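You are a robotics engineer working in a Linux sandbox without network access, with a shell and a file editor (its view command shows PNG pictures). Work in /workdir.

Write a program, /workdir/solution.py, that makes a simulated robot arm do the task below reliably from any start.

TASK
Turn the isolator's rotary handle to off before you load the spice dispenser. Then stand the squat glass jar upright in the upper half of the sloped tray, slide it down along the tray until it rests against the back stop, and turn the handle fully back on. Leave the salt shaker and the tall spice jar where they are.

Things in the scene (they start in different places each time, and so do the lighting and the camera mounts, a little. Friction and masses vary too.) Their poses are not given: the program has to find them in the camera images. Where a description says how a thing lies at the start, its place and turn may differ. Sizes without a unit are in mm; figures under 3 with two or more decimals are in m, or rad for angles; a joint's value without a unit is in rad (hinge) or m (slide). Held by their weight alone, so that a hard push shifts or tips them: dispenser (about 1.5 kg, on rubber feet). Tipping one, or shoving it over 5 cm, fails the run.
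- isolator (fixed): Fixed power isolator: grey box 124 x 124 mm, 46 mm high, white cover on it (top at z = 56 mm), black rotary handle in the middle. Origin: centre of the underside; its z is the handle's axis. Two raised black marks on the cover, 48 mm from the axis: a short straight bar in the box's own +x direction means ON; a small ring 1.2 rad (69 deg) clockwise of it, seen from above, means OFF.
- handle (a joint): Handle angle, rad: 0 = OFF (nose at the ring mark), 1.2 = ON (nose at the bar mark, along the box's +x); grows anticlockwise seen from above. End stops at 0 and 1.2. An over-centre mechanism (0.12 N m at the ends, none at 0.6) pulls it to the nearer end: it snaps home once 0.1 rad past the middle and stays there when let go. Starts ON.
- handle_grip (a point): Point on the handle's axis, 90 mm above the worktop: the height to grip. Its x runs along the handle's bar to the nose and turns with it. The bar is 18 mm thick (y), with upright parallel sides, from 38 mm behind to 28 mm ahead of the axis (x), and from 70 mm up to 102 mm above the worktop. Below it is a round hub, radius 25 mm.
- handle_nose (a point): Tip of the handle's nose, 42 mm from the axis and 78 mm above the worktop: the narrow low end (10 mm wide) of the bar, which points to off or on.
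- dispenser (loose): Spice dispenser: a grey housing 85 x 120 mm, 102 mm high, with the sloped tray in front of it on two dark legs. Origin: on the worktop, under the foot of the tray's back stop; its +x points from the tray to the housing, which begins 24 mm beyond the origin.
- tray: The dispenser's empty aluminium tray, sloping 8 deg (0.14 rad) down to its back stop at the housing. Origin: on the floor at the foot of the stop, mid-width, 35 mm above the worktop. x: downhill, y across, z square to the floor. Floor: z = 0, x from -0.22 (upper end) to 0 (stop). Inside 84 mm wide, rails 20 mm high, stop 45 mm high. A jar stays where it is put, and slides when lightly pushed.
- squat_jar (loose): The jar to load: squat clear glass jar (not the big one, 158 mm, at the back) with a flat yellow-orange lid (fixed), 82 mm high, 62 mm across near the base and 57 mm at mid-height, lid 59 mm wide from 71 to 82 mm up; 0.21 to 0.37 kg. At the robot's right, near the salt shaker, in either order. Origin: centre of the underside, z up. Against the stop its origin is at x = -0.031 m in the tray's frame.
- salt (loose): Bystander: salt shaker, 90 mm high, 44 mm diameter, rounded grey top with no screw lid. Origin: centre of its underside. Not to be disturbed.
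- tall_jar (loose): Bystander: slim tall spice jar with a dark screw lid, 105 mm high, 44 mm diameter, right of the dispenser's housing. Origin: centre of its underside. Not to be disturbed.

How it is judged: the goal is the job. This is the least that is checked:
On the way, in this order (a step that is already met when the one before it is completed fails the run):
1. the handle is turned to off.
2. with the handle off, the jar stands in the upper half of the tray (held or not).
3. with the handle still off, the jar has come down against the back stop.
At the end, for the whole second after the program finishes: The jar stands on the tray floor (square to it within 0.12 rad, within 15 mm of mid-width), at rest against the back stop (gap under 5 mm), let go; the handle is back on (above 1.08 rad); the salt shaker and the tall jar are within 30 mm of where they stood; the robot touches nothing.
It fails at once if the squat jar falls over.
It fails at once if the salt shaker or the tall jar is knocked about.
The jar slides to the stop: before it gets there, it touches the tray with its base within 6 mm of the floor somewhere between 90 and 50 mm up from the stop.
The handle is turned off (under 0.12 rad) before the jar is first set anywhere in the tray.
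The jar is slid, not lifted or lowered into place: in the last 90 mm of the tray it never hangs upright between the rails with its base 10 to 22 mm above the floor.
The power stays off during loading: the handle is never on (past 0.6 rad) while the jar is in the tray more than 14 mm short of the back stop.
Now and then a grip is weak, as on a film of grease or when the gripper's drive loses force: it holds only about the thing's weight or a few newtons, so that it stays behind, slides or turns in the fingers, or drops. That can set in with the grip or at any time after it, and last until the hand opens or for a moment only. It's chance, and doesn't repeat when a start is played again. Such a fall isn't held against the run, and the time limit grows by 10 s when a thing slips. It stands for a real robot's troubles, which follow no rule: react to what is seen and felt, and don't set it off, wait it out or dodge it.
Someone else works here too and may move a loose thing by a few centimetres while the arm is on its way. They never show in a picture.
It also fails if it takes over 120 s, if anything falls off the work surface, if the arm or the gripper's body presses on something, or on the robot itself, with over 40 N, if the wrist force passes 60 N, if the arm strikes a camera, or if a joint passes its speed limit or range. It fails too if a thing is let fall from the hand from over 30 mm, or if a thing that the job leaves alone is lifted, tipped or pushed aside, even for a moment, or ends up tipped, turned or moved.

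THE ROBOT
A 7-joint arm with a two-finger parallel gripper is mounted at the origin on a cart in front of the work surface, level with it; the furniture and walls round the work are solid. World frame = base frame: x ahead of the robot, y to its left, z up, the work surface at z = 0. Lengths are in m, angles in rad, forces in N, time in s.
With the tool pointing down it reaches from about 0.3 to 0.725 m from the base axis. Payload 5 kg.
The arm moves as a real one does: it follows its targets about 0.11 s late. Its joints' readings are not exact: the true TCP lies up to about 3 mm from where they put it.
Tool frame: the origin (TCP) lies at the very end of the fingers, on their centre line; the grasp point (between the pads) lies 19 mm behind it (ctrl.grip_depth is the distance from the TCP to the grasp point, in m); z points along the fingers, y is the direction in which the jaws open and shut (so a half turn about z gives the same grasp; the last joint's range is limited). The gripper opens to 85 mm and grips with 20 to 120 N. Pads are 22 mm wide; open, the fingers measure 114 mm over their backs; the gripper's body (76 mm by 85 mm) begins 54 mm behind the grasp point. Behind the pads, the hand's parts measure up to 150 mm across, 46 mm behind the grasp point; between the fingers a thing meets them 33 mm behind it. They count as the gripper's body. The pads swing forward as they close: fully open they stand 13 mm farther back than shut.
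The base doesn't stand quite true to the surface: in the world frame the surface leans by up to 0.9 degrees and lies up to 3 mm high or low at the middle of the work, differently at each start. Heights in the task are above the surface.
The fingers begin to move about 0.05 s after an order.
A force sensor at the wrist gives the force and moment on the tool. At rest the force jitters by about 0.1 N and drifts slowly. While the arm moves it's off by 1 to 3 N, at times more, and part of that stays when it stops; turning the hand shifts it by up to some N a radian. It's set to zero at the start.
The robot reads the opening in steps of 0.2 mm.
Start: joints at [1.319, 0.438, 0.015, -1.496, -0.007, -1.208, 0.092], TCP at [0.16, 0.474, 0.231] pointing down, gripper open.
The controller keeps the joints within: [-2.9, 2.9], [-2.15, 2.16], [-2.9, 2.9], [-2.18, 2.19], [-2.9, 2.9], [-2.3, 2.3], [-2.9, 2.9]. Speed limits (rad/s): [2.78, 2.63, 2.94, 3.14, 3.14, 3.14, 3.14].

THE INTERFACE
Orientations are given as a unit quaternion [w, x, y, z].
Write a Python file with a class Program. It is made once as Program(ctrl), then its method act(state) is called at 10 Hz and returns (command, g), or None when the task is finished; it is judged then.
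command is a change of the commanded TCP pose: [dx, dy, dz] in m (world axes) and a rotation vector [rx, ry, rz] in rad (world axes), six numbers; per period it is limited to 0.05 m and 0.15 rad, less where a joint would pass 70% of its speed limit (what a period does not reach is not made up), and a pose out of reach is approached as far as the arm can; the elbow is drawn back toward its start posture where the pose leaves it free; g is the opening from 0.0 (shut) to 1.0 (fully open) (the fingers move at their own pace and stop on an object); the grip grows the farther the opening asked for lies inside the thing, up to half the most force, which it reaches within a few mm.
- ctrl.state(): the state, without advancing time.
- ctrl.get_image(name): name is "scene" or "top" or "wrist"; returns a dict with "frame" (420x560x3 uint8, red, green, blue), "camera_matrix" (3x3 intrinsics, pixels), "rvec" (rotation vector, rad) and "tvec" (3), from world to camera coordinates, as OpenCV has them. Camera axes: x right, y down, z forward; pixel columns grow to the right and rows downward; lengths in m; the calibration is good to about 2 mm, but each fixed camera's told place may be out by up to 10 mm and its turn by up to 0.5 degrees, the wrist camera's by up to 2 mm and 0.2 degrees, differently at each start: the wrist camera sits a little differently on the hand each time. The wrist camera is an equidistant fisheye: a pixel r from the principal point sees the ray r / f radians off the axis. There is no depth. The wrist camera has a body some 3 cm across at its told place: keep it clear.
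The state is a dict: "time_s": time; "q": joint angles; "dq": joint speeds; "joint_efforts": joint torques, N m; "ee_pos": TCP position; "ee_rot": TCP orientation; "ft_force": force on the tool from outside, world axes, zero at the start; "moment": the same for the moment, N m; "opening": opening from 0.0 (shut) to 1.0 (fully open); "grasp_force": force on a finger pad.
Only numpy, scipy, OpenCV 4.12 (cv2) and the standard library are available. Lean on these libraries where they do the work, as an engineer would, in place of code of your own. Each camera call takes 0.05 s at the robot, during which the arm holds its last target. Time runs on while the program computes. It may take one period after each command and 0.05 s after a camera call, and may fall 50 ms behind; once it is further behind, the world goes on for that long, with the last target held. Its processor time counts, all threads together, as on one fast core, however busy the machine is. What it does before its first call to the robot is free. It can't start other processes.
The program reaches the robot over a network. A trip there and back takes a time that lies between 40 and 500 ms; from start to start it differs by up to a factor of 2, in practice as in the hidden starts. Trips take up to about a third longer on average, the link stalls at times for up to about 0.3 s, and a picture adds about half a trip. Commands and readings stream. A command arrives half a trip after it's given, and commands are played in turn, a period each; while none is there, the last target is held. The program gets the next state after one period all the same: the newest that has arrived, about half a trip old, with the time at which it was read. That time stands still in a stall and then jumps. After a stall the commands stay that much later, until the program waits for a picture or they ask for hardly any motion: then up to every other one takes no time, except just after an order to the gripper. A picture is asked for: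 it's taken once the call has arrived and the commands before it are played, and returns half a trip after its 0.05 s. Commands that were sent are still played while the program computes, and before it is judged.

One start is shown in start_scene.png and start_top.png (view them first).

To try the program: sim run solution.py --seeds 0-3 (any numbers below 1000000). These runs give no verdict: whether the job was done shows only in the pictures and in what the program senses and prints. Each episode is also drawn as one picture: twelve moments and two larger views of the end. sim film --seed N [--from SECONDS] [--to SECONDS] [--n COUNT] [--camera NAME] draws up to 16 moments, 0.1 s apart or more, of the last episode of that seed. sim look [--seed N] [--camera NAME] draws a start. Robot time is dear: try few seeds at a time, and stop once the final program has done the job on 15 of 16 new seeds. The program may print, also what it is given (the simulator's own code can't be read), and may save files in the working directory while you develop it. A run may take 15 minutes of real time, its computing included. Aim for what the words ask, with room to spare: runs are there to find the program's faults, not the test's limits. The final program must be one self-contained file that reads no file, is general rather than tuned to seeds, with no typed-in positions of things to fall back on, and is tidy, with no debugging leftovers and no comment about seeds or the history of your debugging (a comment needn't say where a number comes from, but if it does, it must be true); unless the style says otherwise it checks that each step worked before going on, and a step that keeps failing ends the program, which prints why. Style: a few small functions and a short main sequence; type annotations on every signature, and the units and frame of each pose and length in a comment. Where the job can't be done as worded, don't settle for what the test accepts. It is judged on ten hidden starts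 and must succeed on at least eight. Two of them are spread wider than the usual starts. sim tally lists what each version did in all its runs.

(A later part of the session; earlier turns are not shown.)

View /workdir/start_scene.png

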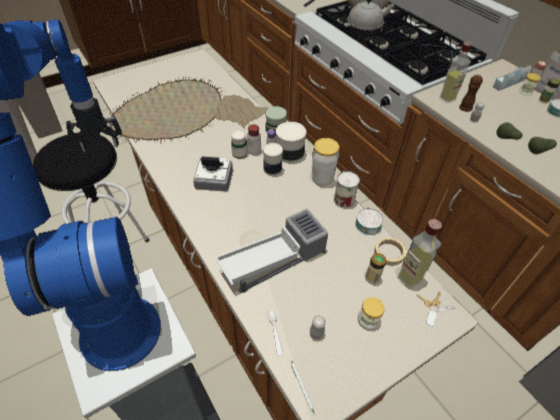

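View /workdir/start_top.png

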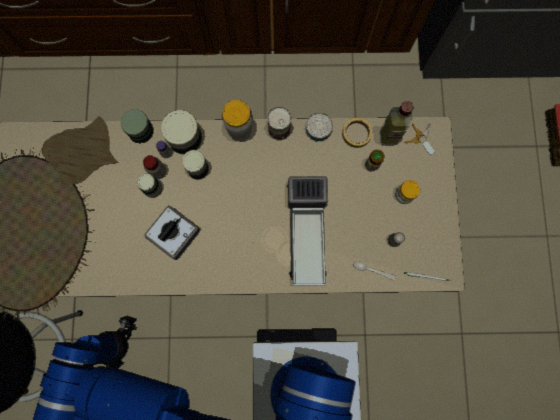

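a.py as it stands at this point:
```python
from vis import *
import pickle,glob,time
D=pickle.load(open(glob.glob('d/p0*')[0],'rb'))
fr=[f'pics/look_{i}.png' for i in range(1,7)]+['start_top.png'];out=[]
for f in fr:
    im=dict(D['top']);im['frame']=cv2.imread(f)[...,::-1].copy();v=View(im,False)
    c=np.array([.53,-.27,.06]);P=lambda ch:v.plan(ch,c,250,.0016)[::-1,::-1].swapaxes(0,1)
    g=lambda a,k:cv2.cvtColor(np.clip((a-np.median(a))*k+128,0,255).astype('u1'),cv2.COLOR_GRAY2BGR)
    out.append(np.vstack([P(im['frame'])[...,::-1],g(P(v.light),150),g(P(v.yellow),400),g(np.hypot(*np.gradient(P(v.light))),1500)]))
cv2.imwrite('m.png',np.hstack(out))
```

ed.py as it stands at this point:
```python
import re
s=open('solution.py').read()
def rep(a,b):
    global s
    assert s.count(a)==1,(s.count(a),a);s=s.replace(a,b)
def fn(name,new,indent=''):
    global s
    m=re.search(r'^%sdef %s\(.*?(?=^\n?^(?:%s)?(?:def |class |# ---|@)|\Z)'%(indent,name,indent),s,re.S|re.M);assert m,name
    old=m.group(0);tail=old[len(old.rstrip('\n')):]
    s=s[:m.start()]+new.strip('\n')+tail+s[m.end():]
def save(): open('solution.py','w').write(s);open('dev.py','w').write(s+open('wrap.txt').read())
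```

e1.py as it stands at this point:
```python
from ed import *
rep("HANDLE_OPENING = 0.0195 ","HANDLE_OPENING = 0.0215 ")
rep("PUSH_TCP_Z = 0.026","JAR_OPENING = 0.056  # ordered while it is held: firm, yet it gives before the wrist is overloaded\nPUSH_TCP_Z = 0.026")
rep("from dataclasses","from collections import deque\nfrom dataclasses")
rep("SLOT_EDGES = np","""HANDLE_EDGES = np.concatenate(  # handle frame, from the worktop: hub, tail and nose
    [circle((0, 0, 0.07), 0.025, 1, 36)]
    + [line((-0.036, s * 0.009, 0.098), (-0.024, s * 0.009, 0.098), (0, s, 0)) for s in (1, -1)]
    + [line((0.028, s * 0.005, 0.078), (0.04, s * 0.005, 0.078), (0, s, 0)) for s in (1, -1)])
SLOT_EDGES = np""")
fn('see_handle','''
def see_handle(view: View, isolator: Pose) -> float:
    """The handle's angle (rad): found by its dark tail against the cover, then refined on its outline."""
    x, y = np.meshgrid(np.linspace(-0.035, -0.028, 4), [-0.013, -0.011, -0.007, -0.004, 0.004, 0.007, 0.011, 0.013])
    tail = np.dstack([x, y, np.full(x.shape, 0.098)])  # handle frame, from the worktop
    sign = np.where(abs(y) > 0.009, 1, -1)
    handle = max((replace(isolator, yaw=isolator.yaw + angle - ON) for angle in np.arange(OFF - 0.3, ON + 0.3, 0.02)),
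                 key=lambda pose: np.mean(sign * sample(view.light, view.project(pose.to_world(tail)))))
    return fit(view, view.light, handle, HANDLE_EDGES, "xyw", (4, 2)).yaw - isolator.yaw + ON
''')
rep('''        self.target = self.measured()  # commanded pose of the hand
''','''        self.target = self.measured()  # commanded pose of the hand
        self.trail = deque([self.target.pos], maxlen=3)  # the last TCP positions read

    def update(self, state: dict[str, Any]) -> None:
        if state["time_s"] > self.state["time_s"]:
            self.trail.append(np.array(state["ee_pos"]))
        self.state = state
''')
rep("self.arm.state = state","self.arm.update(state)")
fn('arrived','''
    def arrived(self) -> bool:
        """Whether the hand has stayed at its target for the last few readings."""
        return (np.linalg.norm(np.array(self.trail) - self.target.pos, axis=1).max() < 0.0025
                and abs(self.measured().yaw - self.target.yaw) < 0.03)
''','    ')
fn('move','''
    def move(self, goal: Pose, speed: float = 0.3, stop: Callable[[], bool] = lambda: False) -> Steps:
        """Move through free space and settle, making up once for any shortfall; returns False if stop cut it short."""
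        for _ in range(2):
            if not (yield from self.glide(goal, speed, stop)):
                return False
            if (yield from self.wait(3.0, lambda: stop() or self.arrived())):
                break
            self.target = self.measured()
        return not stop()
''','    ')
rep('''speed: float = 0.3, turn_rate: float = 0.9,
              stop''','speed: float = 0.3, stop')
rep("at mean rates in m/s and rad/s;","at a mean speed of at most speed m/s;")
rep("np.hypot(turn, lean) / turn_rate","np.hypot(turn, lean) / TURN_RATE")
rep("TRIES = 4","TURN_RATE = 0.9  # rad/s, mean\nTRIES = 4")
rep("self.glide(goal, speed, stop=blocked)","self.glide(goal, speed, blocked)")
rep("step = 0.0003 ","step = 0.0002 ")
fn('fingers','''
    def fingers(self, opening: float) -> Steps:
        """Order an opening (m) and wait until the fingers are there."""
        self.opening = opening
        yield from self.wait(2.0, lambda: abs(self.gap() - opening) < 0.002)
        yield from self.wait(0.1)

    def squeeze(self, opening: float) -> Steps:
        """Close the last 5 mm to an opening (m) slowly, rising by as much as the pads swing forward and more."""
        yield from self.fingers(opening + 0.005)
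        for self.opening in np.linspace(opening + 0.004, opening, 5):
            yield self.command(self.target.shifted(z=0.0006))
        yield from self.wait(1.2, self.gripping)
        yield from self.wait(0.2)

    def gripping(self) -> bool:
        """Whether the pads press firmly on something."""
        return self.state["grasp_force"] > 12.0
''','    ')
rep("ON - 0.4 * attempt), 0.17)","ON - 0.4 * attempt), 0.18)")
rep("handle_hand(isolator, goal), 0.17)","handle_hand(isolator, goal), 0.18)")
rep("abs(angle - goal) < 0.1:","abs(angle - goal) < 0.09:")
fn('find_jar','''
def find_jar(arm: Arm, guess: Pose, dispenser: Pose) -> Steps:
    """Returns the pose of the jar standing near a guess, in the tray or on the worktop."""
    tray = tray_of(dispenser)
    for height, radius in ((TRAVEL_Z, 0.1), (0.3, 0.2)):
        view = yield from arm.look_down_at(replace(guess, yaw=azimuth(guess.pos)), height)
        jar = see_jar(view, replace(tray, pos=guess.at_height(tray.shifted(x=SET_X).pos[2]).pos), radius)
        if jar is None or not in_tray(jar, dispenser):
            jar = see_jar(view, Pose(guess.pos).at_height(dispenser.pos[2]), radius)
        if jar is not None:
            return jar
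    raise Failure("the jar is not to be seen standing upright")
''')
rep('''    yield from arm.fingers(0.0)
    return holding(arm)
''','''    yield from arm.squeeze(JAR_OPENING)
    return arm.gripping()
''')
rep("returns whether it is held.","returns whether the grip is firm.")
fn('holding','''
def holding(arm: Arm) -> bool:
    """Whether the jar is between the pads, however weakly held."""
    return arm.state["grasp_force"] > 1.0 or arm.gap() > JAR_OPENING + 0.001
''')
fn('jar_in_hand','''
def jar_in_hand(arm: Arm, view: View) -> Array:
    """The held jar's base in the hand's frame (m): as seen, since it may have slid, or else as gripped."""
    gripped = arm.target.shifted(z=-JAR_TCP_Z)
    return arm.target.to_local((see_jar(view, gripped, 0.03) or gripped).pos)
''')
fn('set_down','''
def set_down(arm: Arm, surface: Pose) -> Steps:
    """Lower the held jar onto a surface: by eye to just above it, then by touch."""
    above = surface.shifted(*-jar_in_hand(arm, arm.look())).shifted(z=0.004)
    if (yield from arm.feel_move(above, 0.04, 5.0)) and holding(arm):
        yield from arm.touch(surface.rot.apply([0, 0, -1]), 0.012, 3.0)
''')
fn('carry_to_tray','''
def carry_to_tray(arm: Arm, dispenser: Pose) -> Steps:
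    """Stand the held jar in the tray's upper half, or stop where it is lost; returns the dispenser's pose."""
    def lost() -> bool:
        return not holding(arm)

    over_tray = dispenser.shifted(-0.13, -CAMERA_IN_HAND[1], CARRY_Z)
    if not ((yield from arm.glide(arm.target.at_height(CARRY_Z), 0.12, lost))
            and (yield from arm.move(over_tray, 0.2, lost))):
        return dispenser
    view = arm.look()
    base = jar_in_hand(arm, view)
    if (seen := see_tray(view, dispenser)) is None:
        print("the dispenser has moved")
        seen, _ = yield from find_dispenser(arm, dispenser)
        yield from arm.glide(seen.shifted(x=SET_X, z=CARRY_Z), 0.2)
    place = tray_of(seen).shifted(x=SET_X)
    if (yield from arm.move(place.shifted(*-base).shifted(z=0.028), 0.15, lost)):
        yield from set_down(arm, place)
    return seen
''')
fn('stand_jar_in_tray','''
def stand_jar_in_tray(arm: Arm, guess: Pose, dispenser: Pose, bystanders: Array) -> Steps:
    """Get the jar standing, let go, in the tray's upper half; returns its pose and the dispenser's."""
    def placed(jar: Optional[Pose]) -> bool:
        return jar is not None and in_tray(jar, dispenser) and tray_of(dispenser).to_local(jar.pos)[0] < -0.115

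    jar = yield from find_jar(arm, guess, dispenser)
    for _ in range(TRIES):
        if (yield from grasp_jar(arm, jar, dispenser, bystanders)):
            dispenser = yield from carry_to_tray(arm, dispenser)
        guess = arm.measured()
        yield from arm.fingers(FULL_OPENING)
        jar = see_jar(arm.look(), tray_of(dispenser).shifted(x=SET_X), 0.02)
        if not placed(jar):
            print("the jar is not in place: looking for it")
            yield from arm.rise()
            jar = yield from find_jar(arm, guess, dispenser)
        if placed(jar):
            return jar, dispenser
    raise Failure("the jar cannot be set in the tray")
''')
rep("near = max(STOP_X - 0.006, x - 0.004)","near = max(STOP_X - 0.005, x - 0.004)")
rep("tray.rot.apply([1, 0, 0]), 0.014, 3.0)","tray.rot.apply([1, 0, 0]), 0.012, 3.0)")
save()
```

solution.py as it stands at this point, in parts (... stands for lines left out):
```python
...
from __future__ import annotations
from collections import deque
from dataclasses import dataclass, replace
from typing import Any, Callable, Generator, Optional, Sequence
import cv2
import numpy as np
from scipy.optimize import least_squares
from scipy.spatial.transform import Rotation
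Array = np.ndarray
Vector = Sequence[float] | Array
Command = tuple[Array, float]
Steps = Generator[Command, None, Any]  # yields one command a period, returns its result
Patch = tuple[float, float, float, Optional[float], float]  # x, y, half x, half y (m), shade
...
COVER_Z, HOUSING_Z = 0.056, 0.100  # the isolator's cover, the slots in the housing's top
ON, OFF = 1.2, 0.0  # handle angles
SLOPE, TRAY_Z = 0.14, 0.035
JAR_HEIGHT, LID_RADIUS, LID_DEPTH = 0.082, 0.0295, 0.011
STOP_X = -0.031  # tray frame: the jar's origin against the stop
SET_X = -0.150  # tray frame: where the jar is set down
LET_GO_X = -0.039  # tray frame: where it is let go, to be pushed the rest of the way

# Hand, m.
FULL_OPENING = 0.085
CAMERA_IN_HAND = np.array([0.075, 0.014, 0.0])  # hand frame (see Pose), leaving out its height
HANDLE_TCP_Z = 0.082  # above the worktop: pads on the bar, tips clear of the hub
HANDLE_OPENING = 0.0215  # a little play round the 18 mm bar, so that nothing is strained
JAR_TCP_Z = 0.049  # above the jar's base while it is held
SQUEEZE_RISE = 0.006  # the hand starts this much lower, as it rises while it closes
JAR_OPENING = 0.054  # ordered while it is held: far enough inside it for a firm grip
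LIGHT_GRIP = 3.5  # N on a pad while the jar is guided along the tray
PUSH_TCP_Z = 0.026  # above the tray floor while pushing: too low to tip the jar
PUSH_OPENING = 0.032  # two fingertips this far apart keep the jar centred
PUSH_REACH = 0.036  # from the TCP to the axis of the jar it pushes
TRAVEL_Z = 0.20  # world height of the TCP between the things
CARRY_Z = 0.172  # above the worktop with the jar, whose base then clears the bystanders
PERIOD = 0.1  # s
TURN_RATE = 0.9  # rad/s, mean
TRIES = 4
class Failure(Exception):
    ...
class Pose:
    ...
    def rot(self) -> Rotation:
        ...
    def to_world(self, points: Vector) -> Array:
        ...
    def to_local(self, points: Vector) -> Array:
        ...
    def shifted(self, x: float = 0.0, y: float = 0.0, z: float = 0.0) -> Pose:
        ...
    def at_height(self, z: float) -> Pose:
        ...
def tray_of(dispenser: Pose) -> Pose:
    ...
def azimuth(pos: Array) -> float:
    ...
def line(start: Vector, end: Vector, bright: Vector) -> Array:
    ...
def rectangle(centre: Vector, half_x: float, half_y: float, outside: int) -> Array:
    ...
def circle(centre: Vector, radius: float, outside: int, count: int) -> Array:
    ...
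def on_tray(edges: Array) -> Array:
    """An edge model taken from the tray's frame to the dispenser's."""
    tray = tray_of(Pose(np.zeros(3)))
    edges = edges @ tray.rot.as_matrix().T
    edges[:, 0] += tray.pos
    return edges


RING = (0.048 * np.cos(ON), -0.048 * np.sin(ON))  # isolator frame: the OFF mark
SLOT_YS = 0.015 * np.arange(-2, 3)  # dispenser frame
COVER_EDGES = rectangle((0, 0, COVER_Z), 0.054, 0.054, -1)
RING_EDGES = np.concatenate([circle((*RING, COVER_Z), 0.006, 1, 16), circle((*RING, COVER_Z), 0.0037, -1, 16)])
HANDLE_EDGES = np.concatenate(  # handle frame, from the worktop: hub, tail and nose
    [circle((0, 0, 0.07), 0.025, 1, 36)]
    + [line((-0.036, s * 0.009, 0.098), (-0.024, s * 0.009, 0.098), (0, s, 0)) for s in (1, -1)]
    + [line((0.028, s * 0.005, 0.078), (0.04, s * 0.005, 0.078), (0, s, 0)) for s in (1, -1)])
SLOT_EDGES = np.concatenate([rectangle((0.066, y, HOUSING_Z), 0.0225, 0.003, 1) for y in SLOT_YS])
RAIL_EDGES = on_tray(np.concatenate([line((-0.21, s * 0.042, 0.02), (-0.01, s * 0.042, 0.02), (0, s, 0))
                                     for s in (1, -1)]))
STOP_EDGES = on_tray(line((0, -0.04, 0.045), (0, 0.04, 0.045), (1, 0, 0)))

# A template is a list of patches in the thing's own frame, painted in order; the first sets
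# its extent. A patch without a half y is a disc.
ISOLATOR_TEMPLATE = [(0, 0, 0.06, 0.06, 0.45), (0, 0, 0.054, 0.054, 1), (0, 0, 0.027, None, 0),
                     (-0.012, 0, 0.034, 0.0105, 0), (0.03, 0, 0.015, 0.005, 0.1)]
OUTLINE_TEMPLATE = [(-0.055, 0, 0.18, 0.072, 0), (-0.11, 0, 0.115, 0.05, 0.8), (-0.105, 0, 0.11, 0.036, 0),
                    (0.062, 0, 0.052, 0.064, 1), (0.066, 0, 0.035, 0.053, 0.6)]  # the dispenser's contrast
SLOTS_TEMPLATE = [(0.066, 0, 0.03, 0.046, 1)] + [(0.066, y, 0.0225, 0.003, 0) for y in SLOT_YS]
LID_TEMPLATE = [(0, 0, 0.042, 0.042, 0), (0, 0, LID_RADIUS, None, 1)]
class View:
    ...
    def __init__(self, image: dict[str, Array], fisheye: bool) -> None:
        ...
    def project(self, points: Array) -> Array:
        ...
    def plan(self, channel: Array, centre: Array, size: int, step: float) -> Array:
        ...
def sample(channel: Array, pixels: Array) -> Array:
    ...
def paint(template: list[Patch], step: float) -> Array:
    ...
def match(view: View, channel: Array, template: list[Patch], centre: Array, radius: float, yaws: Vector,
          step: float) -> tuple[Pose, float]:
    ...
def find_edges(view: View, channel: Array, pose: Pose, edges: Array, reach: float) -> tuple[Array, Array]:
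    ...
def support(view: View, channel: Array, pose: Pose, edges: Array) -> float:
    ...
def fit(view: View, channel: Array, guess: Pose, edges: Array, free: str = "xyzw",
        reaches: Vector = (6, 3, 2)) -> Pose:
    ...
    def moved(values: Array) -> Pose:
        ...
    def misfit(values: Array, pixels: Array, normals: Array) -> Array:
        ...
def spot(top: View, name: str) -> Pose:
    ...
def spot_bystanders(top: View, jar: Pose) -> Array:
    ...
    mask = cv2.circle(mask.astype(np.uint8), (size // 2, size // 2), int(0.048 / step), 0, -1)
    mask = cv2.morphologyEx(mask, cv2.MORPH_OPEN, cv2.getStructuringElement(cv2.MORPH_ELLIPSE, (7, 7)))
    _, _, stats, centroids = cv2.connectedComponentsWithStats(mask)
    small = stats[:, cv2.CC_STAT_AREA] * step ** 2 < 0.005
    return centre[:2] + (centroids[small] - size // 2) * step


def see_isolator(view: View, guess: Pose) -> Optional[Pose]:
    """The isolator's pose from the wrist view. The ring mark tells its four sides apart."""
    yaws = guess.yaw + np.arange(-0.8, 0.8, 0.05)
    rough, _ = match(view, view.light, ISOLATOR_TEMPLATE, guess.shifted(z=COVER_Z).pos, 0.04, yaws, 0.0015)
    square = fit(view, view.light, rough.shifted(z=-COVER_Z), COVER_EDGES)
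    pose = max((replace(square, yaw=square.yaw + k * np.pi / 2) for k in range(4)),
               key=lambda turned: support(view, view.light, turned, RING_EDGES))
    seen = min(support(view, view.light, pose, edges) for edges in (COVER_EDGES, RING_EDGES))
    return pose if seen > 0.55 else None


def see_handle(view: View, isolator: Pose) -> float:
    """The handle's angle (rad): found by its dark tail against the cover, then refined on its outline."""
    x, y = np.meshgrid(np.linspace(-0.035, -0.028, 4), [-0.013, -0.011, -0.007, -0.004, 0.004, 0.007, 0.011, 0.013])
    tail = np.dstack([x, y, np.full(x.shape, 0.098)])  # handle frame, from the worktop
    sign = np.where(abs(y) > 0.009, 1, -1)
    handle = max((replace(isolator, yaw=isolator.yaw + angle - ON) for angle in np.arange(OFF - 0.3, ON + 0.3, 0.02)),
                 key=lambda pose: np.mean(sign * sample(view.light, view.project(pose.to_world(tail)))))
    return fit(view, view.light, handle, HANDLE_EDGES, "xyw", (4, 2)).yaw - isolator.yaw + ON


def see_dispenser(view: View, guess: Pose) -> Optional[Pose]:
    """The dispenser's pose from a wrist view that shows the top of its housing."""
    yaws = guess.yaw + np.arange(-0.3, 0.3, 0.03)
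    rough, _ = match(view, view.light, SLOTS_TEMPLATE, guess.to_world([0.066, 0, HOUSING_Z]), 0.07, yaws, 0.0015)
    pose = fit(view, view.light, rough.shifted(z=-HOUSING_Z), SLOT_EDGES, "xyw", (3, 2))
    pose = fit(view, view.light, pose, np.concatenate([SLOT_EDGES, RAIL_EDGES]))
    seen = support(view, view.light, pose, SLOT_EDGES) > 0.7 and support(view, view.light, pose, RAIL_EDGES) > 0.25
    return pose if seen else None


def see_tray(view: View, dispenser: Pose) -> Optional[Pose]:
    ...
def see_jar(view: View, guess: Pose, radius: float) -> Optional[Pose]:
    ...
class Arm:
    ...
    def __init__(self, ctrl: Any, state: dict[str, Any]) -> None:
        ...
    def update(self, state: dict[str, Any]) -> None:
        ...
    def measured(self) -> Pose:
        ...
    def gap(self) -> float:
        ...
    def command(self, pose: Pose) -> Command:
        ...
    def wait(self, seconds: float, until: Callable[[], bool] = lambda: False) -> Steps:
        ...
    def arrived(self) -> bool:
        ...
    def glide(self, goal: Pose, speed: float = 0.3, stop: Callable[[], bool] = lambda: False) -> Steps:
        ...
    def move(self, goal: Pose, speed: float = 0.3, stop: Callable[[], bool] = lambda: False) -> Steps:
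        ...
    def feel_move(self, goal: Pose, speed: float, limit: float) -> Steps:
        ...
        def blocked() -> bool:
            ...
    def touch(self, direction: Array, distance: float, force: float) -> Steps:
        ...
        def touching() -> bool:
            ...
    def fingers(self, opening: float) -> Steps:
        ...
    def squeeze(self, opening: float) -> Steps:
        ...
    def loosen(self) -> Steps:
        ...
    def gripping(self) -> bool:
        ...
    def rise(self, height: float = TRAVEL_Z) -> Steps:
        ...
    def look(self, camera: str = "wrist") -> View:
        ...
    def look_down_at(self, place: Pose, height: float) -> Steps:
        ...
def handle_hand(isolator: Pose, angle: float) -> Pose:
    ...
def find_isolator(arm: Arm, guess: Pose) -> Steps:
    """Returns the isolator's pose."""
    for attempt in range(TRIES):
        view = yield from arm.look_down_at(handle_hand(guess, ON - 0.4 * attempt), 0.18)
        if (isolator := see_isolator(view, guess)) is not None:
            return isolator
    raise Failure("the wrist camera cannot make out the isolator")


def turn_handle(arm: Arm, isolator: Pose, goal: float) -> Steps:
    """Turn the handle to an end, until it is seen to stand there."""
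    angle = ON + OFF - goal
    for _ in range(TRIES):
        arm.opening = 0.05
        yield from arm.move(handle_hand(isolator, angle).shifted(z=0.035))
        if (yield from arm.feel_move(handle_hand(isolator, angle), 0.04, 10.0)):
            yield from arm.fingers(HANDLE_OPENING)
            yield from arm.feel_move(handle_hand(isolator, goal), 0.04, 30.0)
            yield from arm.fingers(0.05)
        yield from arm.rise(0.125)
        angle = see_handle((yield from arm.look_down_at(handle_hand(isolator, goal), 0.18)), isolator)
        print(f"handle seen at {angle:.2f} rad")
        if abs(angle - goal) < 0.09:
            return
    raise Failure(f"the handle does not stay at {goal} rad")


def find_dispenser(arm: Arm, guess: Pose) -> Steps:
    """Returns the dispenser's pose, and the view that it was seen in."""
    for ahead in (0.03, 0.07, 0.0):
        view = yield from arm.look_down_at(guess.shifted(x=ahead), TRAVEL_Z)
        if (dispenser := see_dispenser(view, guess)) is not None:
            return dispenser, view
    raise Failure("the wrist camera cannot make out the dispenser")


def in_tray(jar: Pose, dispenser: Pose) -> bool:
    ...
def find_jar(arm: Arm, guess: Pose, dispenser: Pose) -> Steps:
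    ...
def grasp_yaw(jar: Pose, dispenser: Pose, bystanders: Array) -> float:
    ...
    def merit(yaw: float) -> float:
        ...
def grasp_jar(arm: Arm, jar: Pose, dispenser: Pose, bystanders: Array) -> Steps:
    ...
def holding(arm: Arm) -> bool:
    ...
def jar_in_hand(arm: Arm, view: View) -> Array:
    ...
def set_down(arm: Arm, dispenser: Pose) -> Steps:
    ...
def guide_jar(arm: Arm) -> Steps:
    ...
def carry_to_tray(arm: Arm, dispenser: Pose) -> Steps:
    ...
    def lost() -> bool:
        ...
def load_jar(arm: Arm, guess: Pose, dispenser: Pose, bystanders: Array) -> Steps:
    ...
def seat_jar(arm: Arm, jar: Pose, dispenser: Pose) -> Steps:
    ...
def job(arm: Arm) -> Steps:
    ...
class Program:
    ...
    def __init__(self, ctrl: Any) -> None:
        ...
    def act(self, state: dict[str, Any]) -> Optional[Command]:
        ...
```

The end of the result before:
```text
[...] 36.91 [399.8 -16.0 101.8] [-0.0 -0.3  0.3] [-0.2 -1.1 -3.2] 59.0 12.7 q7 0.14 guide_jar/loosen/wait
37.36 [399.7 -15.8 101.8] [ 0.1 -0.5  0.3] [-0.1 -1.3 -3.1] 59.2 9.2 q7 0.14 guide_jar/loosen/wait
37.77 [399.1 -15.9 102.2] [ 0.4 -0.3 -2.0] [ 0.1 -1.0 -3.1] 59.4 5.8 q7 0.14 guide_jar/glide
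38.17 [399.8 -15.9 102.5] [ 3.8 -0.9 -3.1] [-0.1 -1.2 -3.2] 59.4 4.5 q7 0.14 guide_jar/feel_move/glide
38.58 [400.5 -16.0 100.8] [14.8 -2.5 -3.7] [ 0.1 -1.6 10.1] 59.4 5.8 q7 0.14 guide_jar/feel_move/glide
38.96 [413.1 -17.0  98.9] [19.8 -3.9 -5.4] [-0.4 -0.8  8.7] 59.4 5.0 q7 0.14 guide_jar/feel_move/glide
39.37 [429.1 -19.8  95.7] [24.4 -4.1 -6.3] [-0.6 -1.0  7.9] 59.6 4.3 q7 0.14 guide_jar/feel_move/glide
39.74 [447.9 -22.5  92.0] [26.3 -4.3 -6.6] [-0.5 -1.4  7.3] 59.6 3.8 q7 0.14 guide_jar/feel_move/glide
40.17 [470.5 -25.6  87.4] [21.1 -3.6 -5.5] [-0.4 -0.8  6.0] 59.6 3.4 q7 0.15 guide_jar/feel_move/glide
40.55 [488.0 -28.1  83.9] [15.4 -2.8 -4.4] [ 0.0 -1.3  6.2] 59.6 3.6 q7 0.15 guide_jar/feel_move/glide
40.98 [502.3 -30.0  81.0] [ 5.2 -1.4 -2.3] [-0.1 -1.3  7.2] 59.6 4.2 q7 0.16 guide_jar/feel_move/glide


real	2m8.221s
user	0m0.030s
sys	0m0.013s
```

```bash
cd /workdir; cat > a.py <<'E'
import pickle,glob,numpy as np,cv2,solution as S
out=[]
for f in sorted(glob.glob('d/run_*'))[-9:]:
    L,I,C=pickle.load(open(f,'rb'));a=[c for c in C if c[0]=='see_isolator'][0][2]
    iso=S.see_isolator(S.View(I[1],True),S.Pose(*a[0]))
    for i in (2,-1):
        v=S.View(I[i],True);an=S.see_handle(v,iso)
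        h=S.fit(v,v.light,S.replace(iso,yaw=iso.yaw+an-1.2),S.HANDLE_EDGES,'xy',(4,2))
        c=v.project(iso.to_world([[0,0,.07]]))[0].astype(int)
        o=cv2.resize(cv2.getRectSubPix(I[i]['frame'][...,::-1].copy(),(100,150),tuple(map(float,c))),None,fx=3,fy=3,interpolation=cv2.INTER_CUBIC)
        for q in v.project(h.to_world(S.HANDLE_EDGES[:,0])): cv2.circle(o,tuple(((q-c+(50,75))*3-.5).round().astype(int).tolist()),1,(0,0,255),-1)
        out.append(cv2.putText(o,'%.2f'%an,(5,25),0,.8,(255,0,0),2))
cv2.imwrite('m.png',np.vstack([np.hstack(out[i:i+6]) for i in range(0,18,6)]))
E
python3 a.py
```

View /workdir/m.png

View /workdir/pics/film_19_11.png

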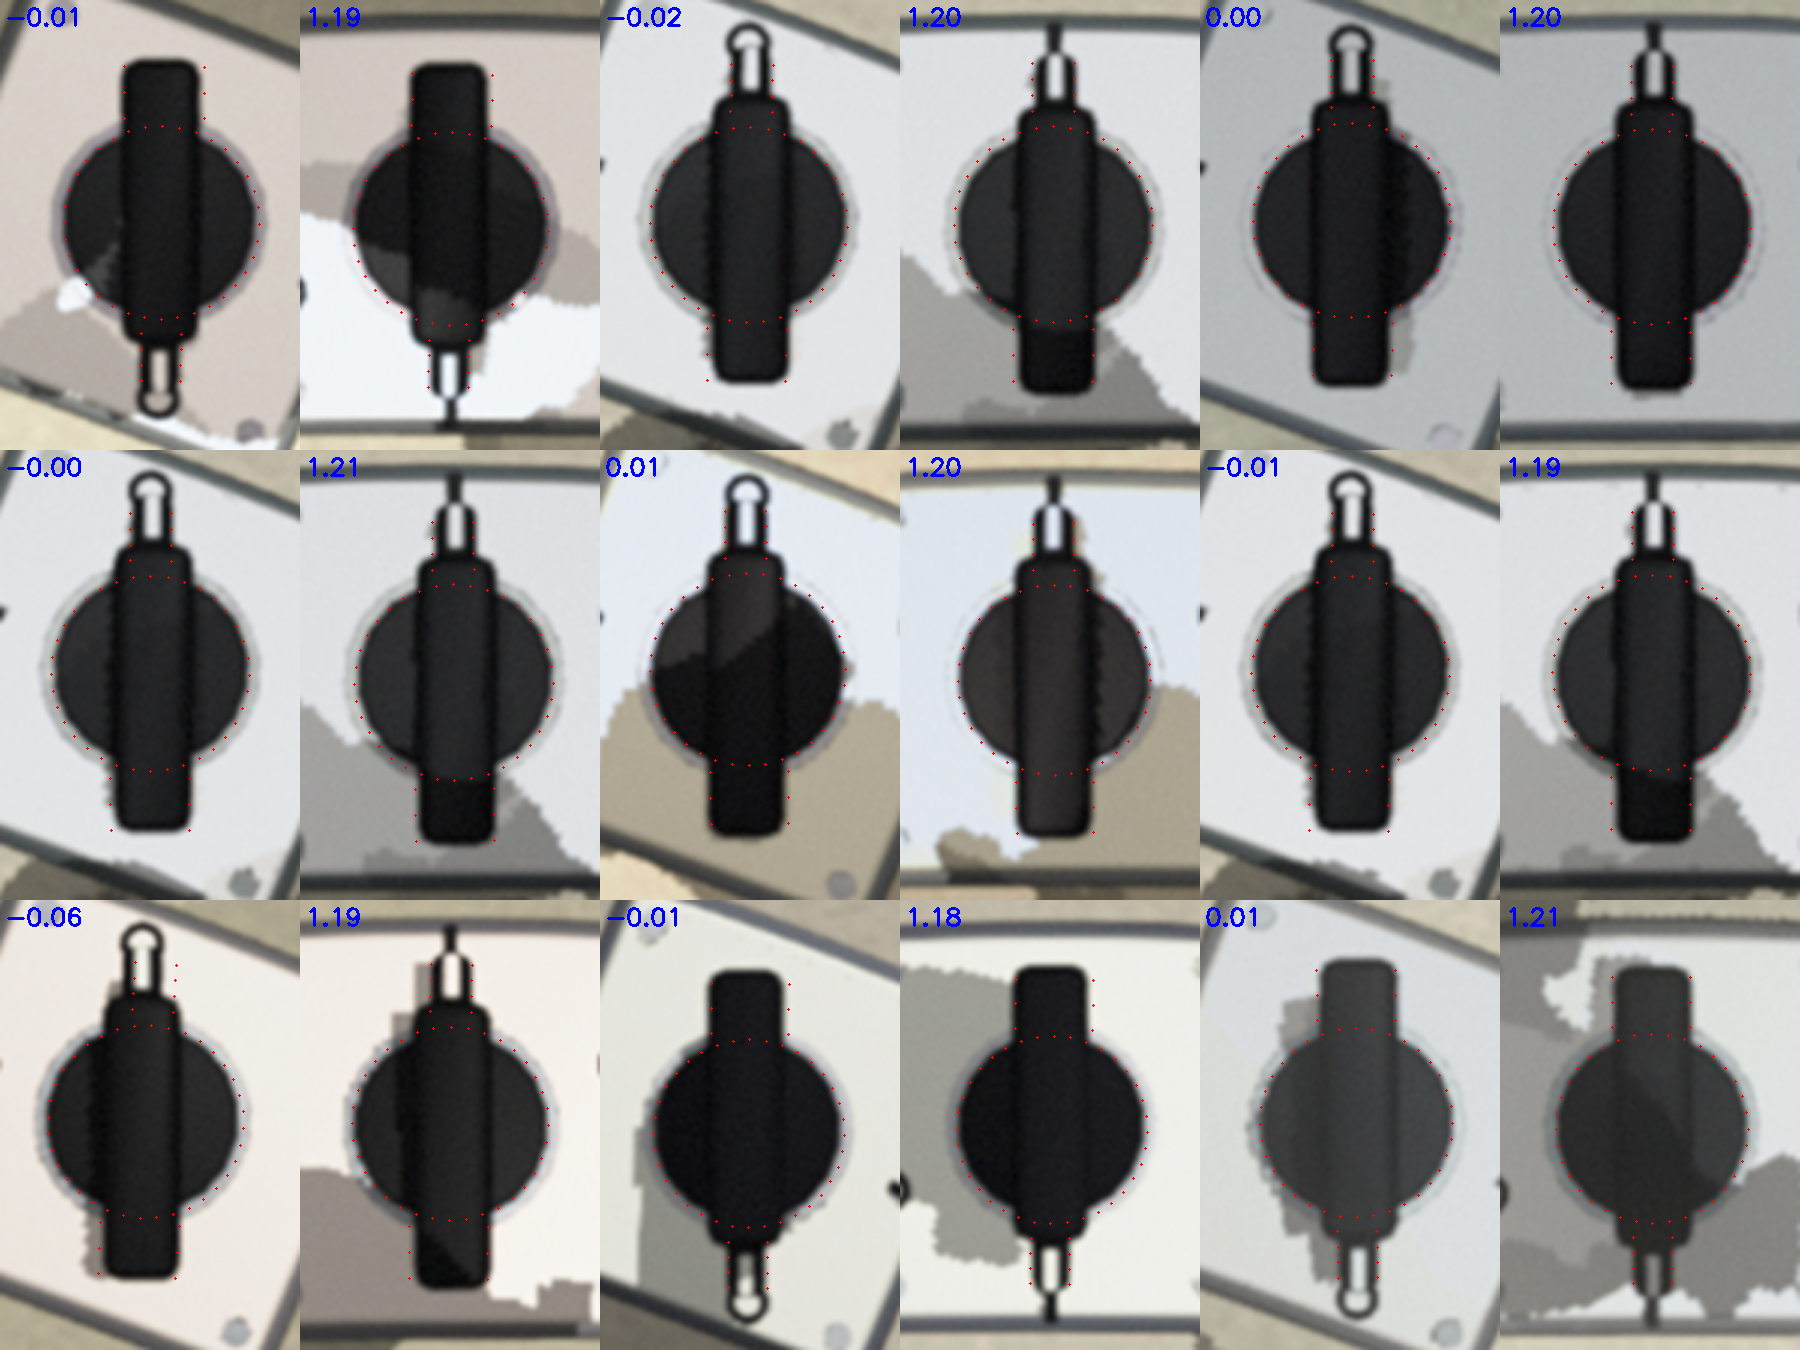

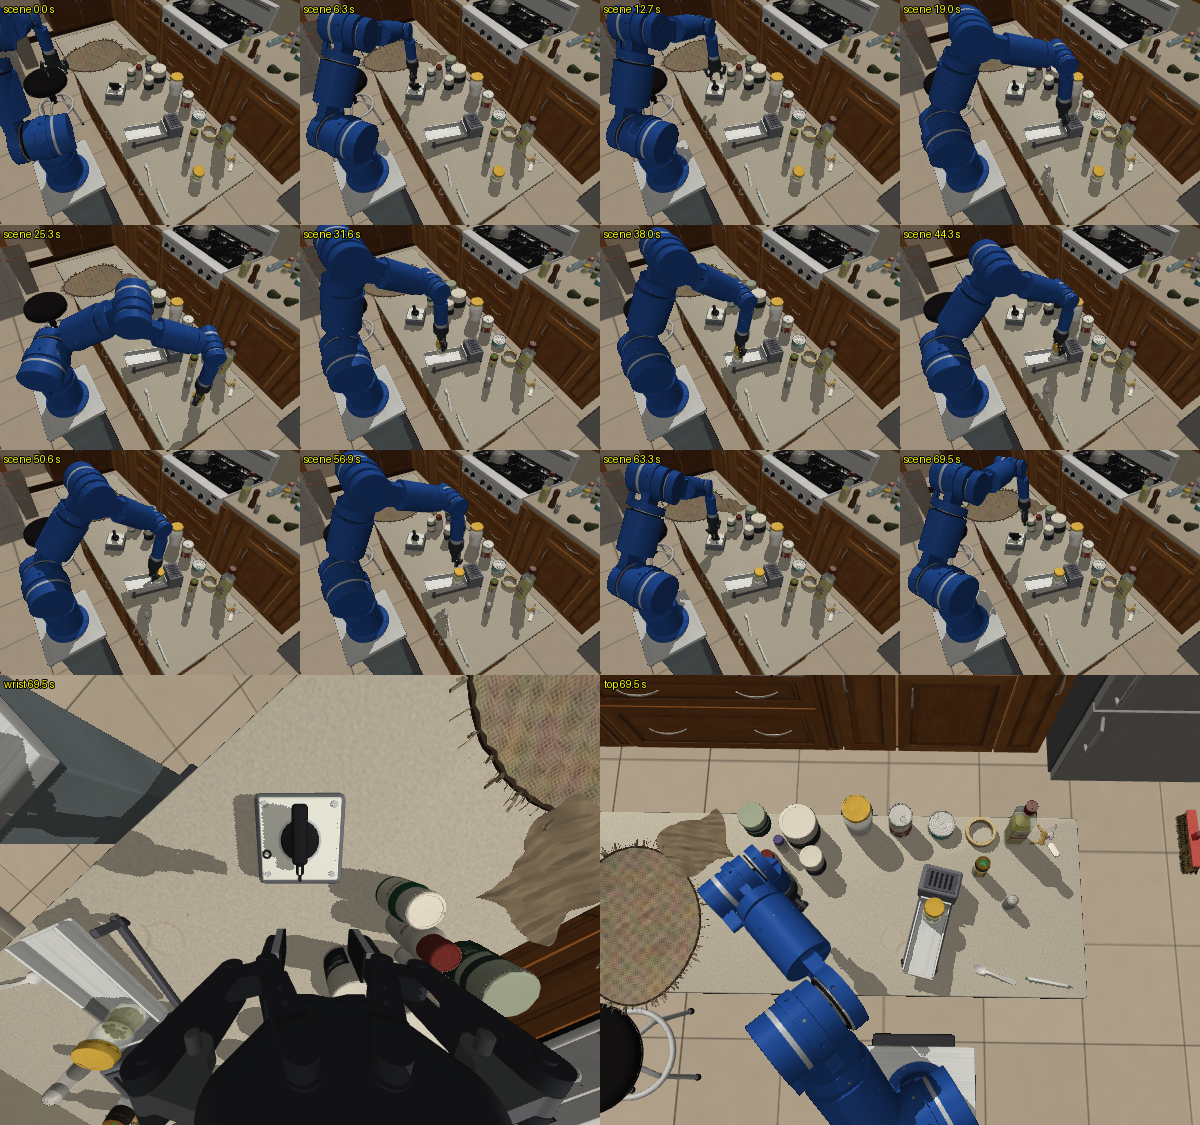

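```bash
cd /workdir; cat > e6.py <<'E'
from ed import *
import ed,re
ed.s=re.sub(r'HANDLE_EDGES = .*?\nSLOT_EDGES','SLOT_EDGES',ed.s,flags=re.S)
fn('see_handle','''
def see_handle(view: View, isolator: Pose) -> float:
    """The handle's angle (rad): where its dark tail stands out best against the cover."""
    cover = fit(view, view.light, isolator, COVER_EDGES, "xy")
    x, y = np.meshgrid(np.linspace(-0.034, -0.028, 4), np.outer([1, -1], [0.004, 0.006, 0.008, 0.009, 0.011, 0.013]))
    tail = np.dstack([x, y, np.full(x.shape, 0.098)])  # handle frame, from the worktop
    sign = np.where(abs(y) > 0.0085, 1, -1)

    def contrast(angle: float) -> float:
        handle = replace(cover, yaw=cover.yaw + angle - ON)
        return float(np.mean(sign * sample(view.light, view.project(handle.to_world(tail)))))

    return float(max(np.linspace(OFF, ON, 121), key=contrast))
''')
rep("HANDLE_OPENING = 0.0215  # a little play round the 18 mm bar, so that nothing is strained","HANDLE_OPENING = 0.0235  # play round the 18 mm bar, so that nothing is strained; it snaps home by itself")
rep("abs(angle - goal) < 0.09:","abs(angle - goal) < 0.1:")
save()
E
python3 e6.py; sed 's/np.linspace(OFF, ON, 121)/np.linspace(-.3,1.5,181)/' solution.py > s2.py; cat > a.py <<'E'
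import pickle,glob,numpy as np,cv2,s2 as S
for f in sorted(glob.glob('d/run_*')):
    L,I,C=pickle.load(open(f,'rb'));a=[c for c in C if c[0]=='see_isolator'][0][2]
    v=S.View(I[1],True);iso=S.see_isolator(v,S.Pose(*a[0]));top=S.View(I[0],False)
    sc=[];m=S.match
    def mm(*a):
        r=m(*a);sc.append(round(r[1],2));return r
    S.match=mm;[S.spot(top,n) for n in ('isolator','dispenser','jar')];S.match=m
    sup=[];su=S.support
    def ss(*a):
        r=su(*a);sup.append(round(r,2));return r
    S.support=ss;S.see_isolator(v,S.Pose(*a[0]))
    for n,i,a in C:
        if n in('see_dispenser','see_tray'): sup.append(n[4]);getattr(S,n)(S.View(I[i],True),S.Pose(*a[0]))
    S.support=su
    print([round(S.see_handle(S.View(I[i],True),iso),2) for i in (1,2,-1)],sc,sup)
E
python3 a.py
```

```text
[1.2, -0.01, 1.19] [0.79, 0.67, 0.97] [1.0, 0.0, 0.0, 0.0, 0.99, 1.0, 'd', 1.0, 0.85, 't', 1.0, 1.0, 'd', 1.0, 0.86]
[1.21, 0.03, 1.21] [0.83, 0.71, 0.97] [1.0, 0.0, 0.12, 0.0, 0.99, 1.0, 'd', 1.0, 0.8, 't', 0.99, 1.0, 'd', 1.0, 0.85]
[1.23, 0.0, 1.23] [0.8, 0.68, 0.98] [0.97, 0.0, 0.03, 0.0, 0.99, 0.97, 'd', 1.0, 0.87, 't', 1.0, 1.0, 'd', 1.0, 0.94]
[1.21, -0.01, 1.21] [0.79, 0.69, 0.98] [1.0, 0.0, 0.0, 0.0, 0.99, 1.0, 'd', 1.0, 0.89, 't', 1.0, 1.0, 'd', 1.0, 0.97]
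[1.22, 0.02, 1.22] [0.82, 0.73, 0.97] [1.0, 0.0, 0.03, 0.0, 0.99, 1.0, 'd', 1.0, 0.81, 't', 1.0, 1.0, 'd', 1.0, 0.88]
[1.22, -0.01, 1.22] [0.79, 0.69, 0.97] [1.0, 0.0, 0.0, 0.0, 1.0, 1.0, 'd', 1.0, 0.86, 't', 1.0, 1.0, 'd', 1.0, 0.95]
[1.21, 0.0, 1.2] [0.79, 0.72, 0.97] [1.0, 0.0, 0.0, 0.0, 0.99, 1.0, 'd', 1.0, 0.81, 't', 1.0, 1.0, 'd', 1.0, 0.92]
[1.22, 0.0, 1.22] [0.79, 0.69, 0.97] [1.0, 0.0, 0.0, 0.0, 1.0, 1.0, 'd', 1.0, 0.86, 't', 1.0, 1.0, 'd', 1.0, 0.96]
[1.22, 0.02, 1.22] [0.82, 0.73, 0.97] [1.0, 0.0, 0.03, 0.0, 0.99, 1.0, 'd', 1.0, 0.84, 't', 1.0, 1.0, 'd', 1.0, 0.9]
[1.21, 0.0, 1.21] [0.79, 0.69, 0.98] [1.0, 0.0, 0.0, 0.0, 0.99, 1.0, 'd', 1.0, 0.89, 't', 1.0, 1.0, 'd', 1.0, 0.96]
[1.22, 0.02, 1.22] [0.82, 0.73, 0.97] [1.0, 0.0, 0.03, 0.0, 0.99, 1.0, 'd', 1.0, 0.83, 't', 1.0, 1.0, 'd', 1.0, 0.86]
[1.2, -0.01, 1.2] [0.77, 0.7, 0.97] [1.0, 0.0, 0.0, 0.0, 0.99, 1.0, 'd', 1.0, 0.84, 't', 1.0, 1.0, 'd', 1.0, 0.87]
[1.22, 0.02, 1.22] [0.82, 0.73, 0.97] [1.0, 0.0, 0.0, 0.0, 0.99, 1.0, 'd', 1.0, 0.82, 't', 1.0, 1.0, 'd', 1.0, 0.92]
[1.21, -0.01, 1.22] [0.86, 0.66, 0.97] [1.0, 0.0, 0.03, 0.22, 1.0, 1.0, 'd', 1.0, 0.85, 't', 1.0, 1.0, 'd', 1.0, 0.89]
[1.22, 0.02, 1.22] [0.78, 0.67, 0.97] [1.0, 0.0, 0.0, 0.19, 0.99, 1.0, 'd', 1.0, 0.78, 't', 1.0, 1.0, 'd', 1.0, 0.89]
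[1.2, 0.0, 1.2] [0.78, 0.72, 0.97] [1.0, 0.19, 0.0, 0.0, 0.94, 1.0, 'd', 0.78, 0.84, 't', 1.0, 1.0, 'd', 1.0, 0.92]
```

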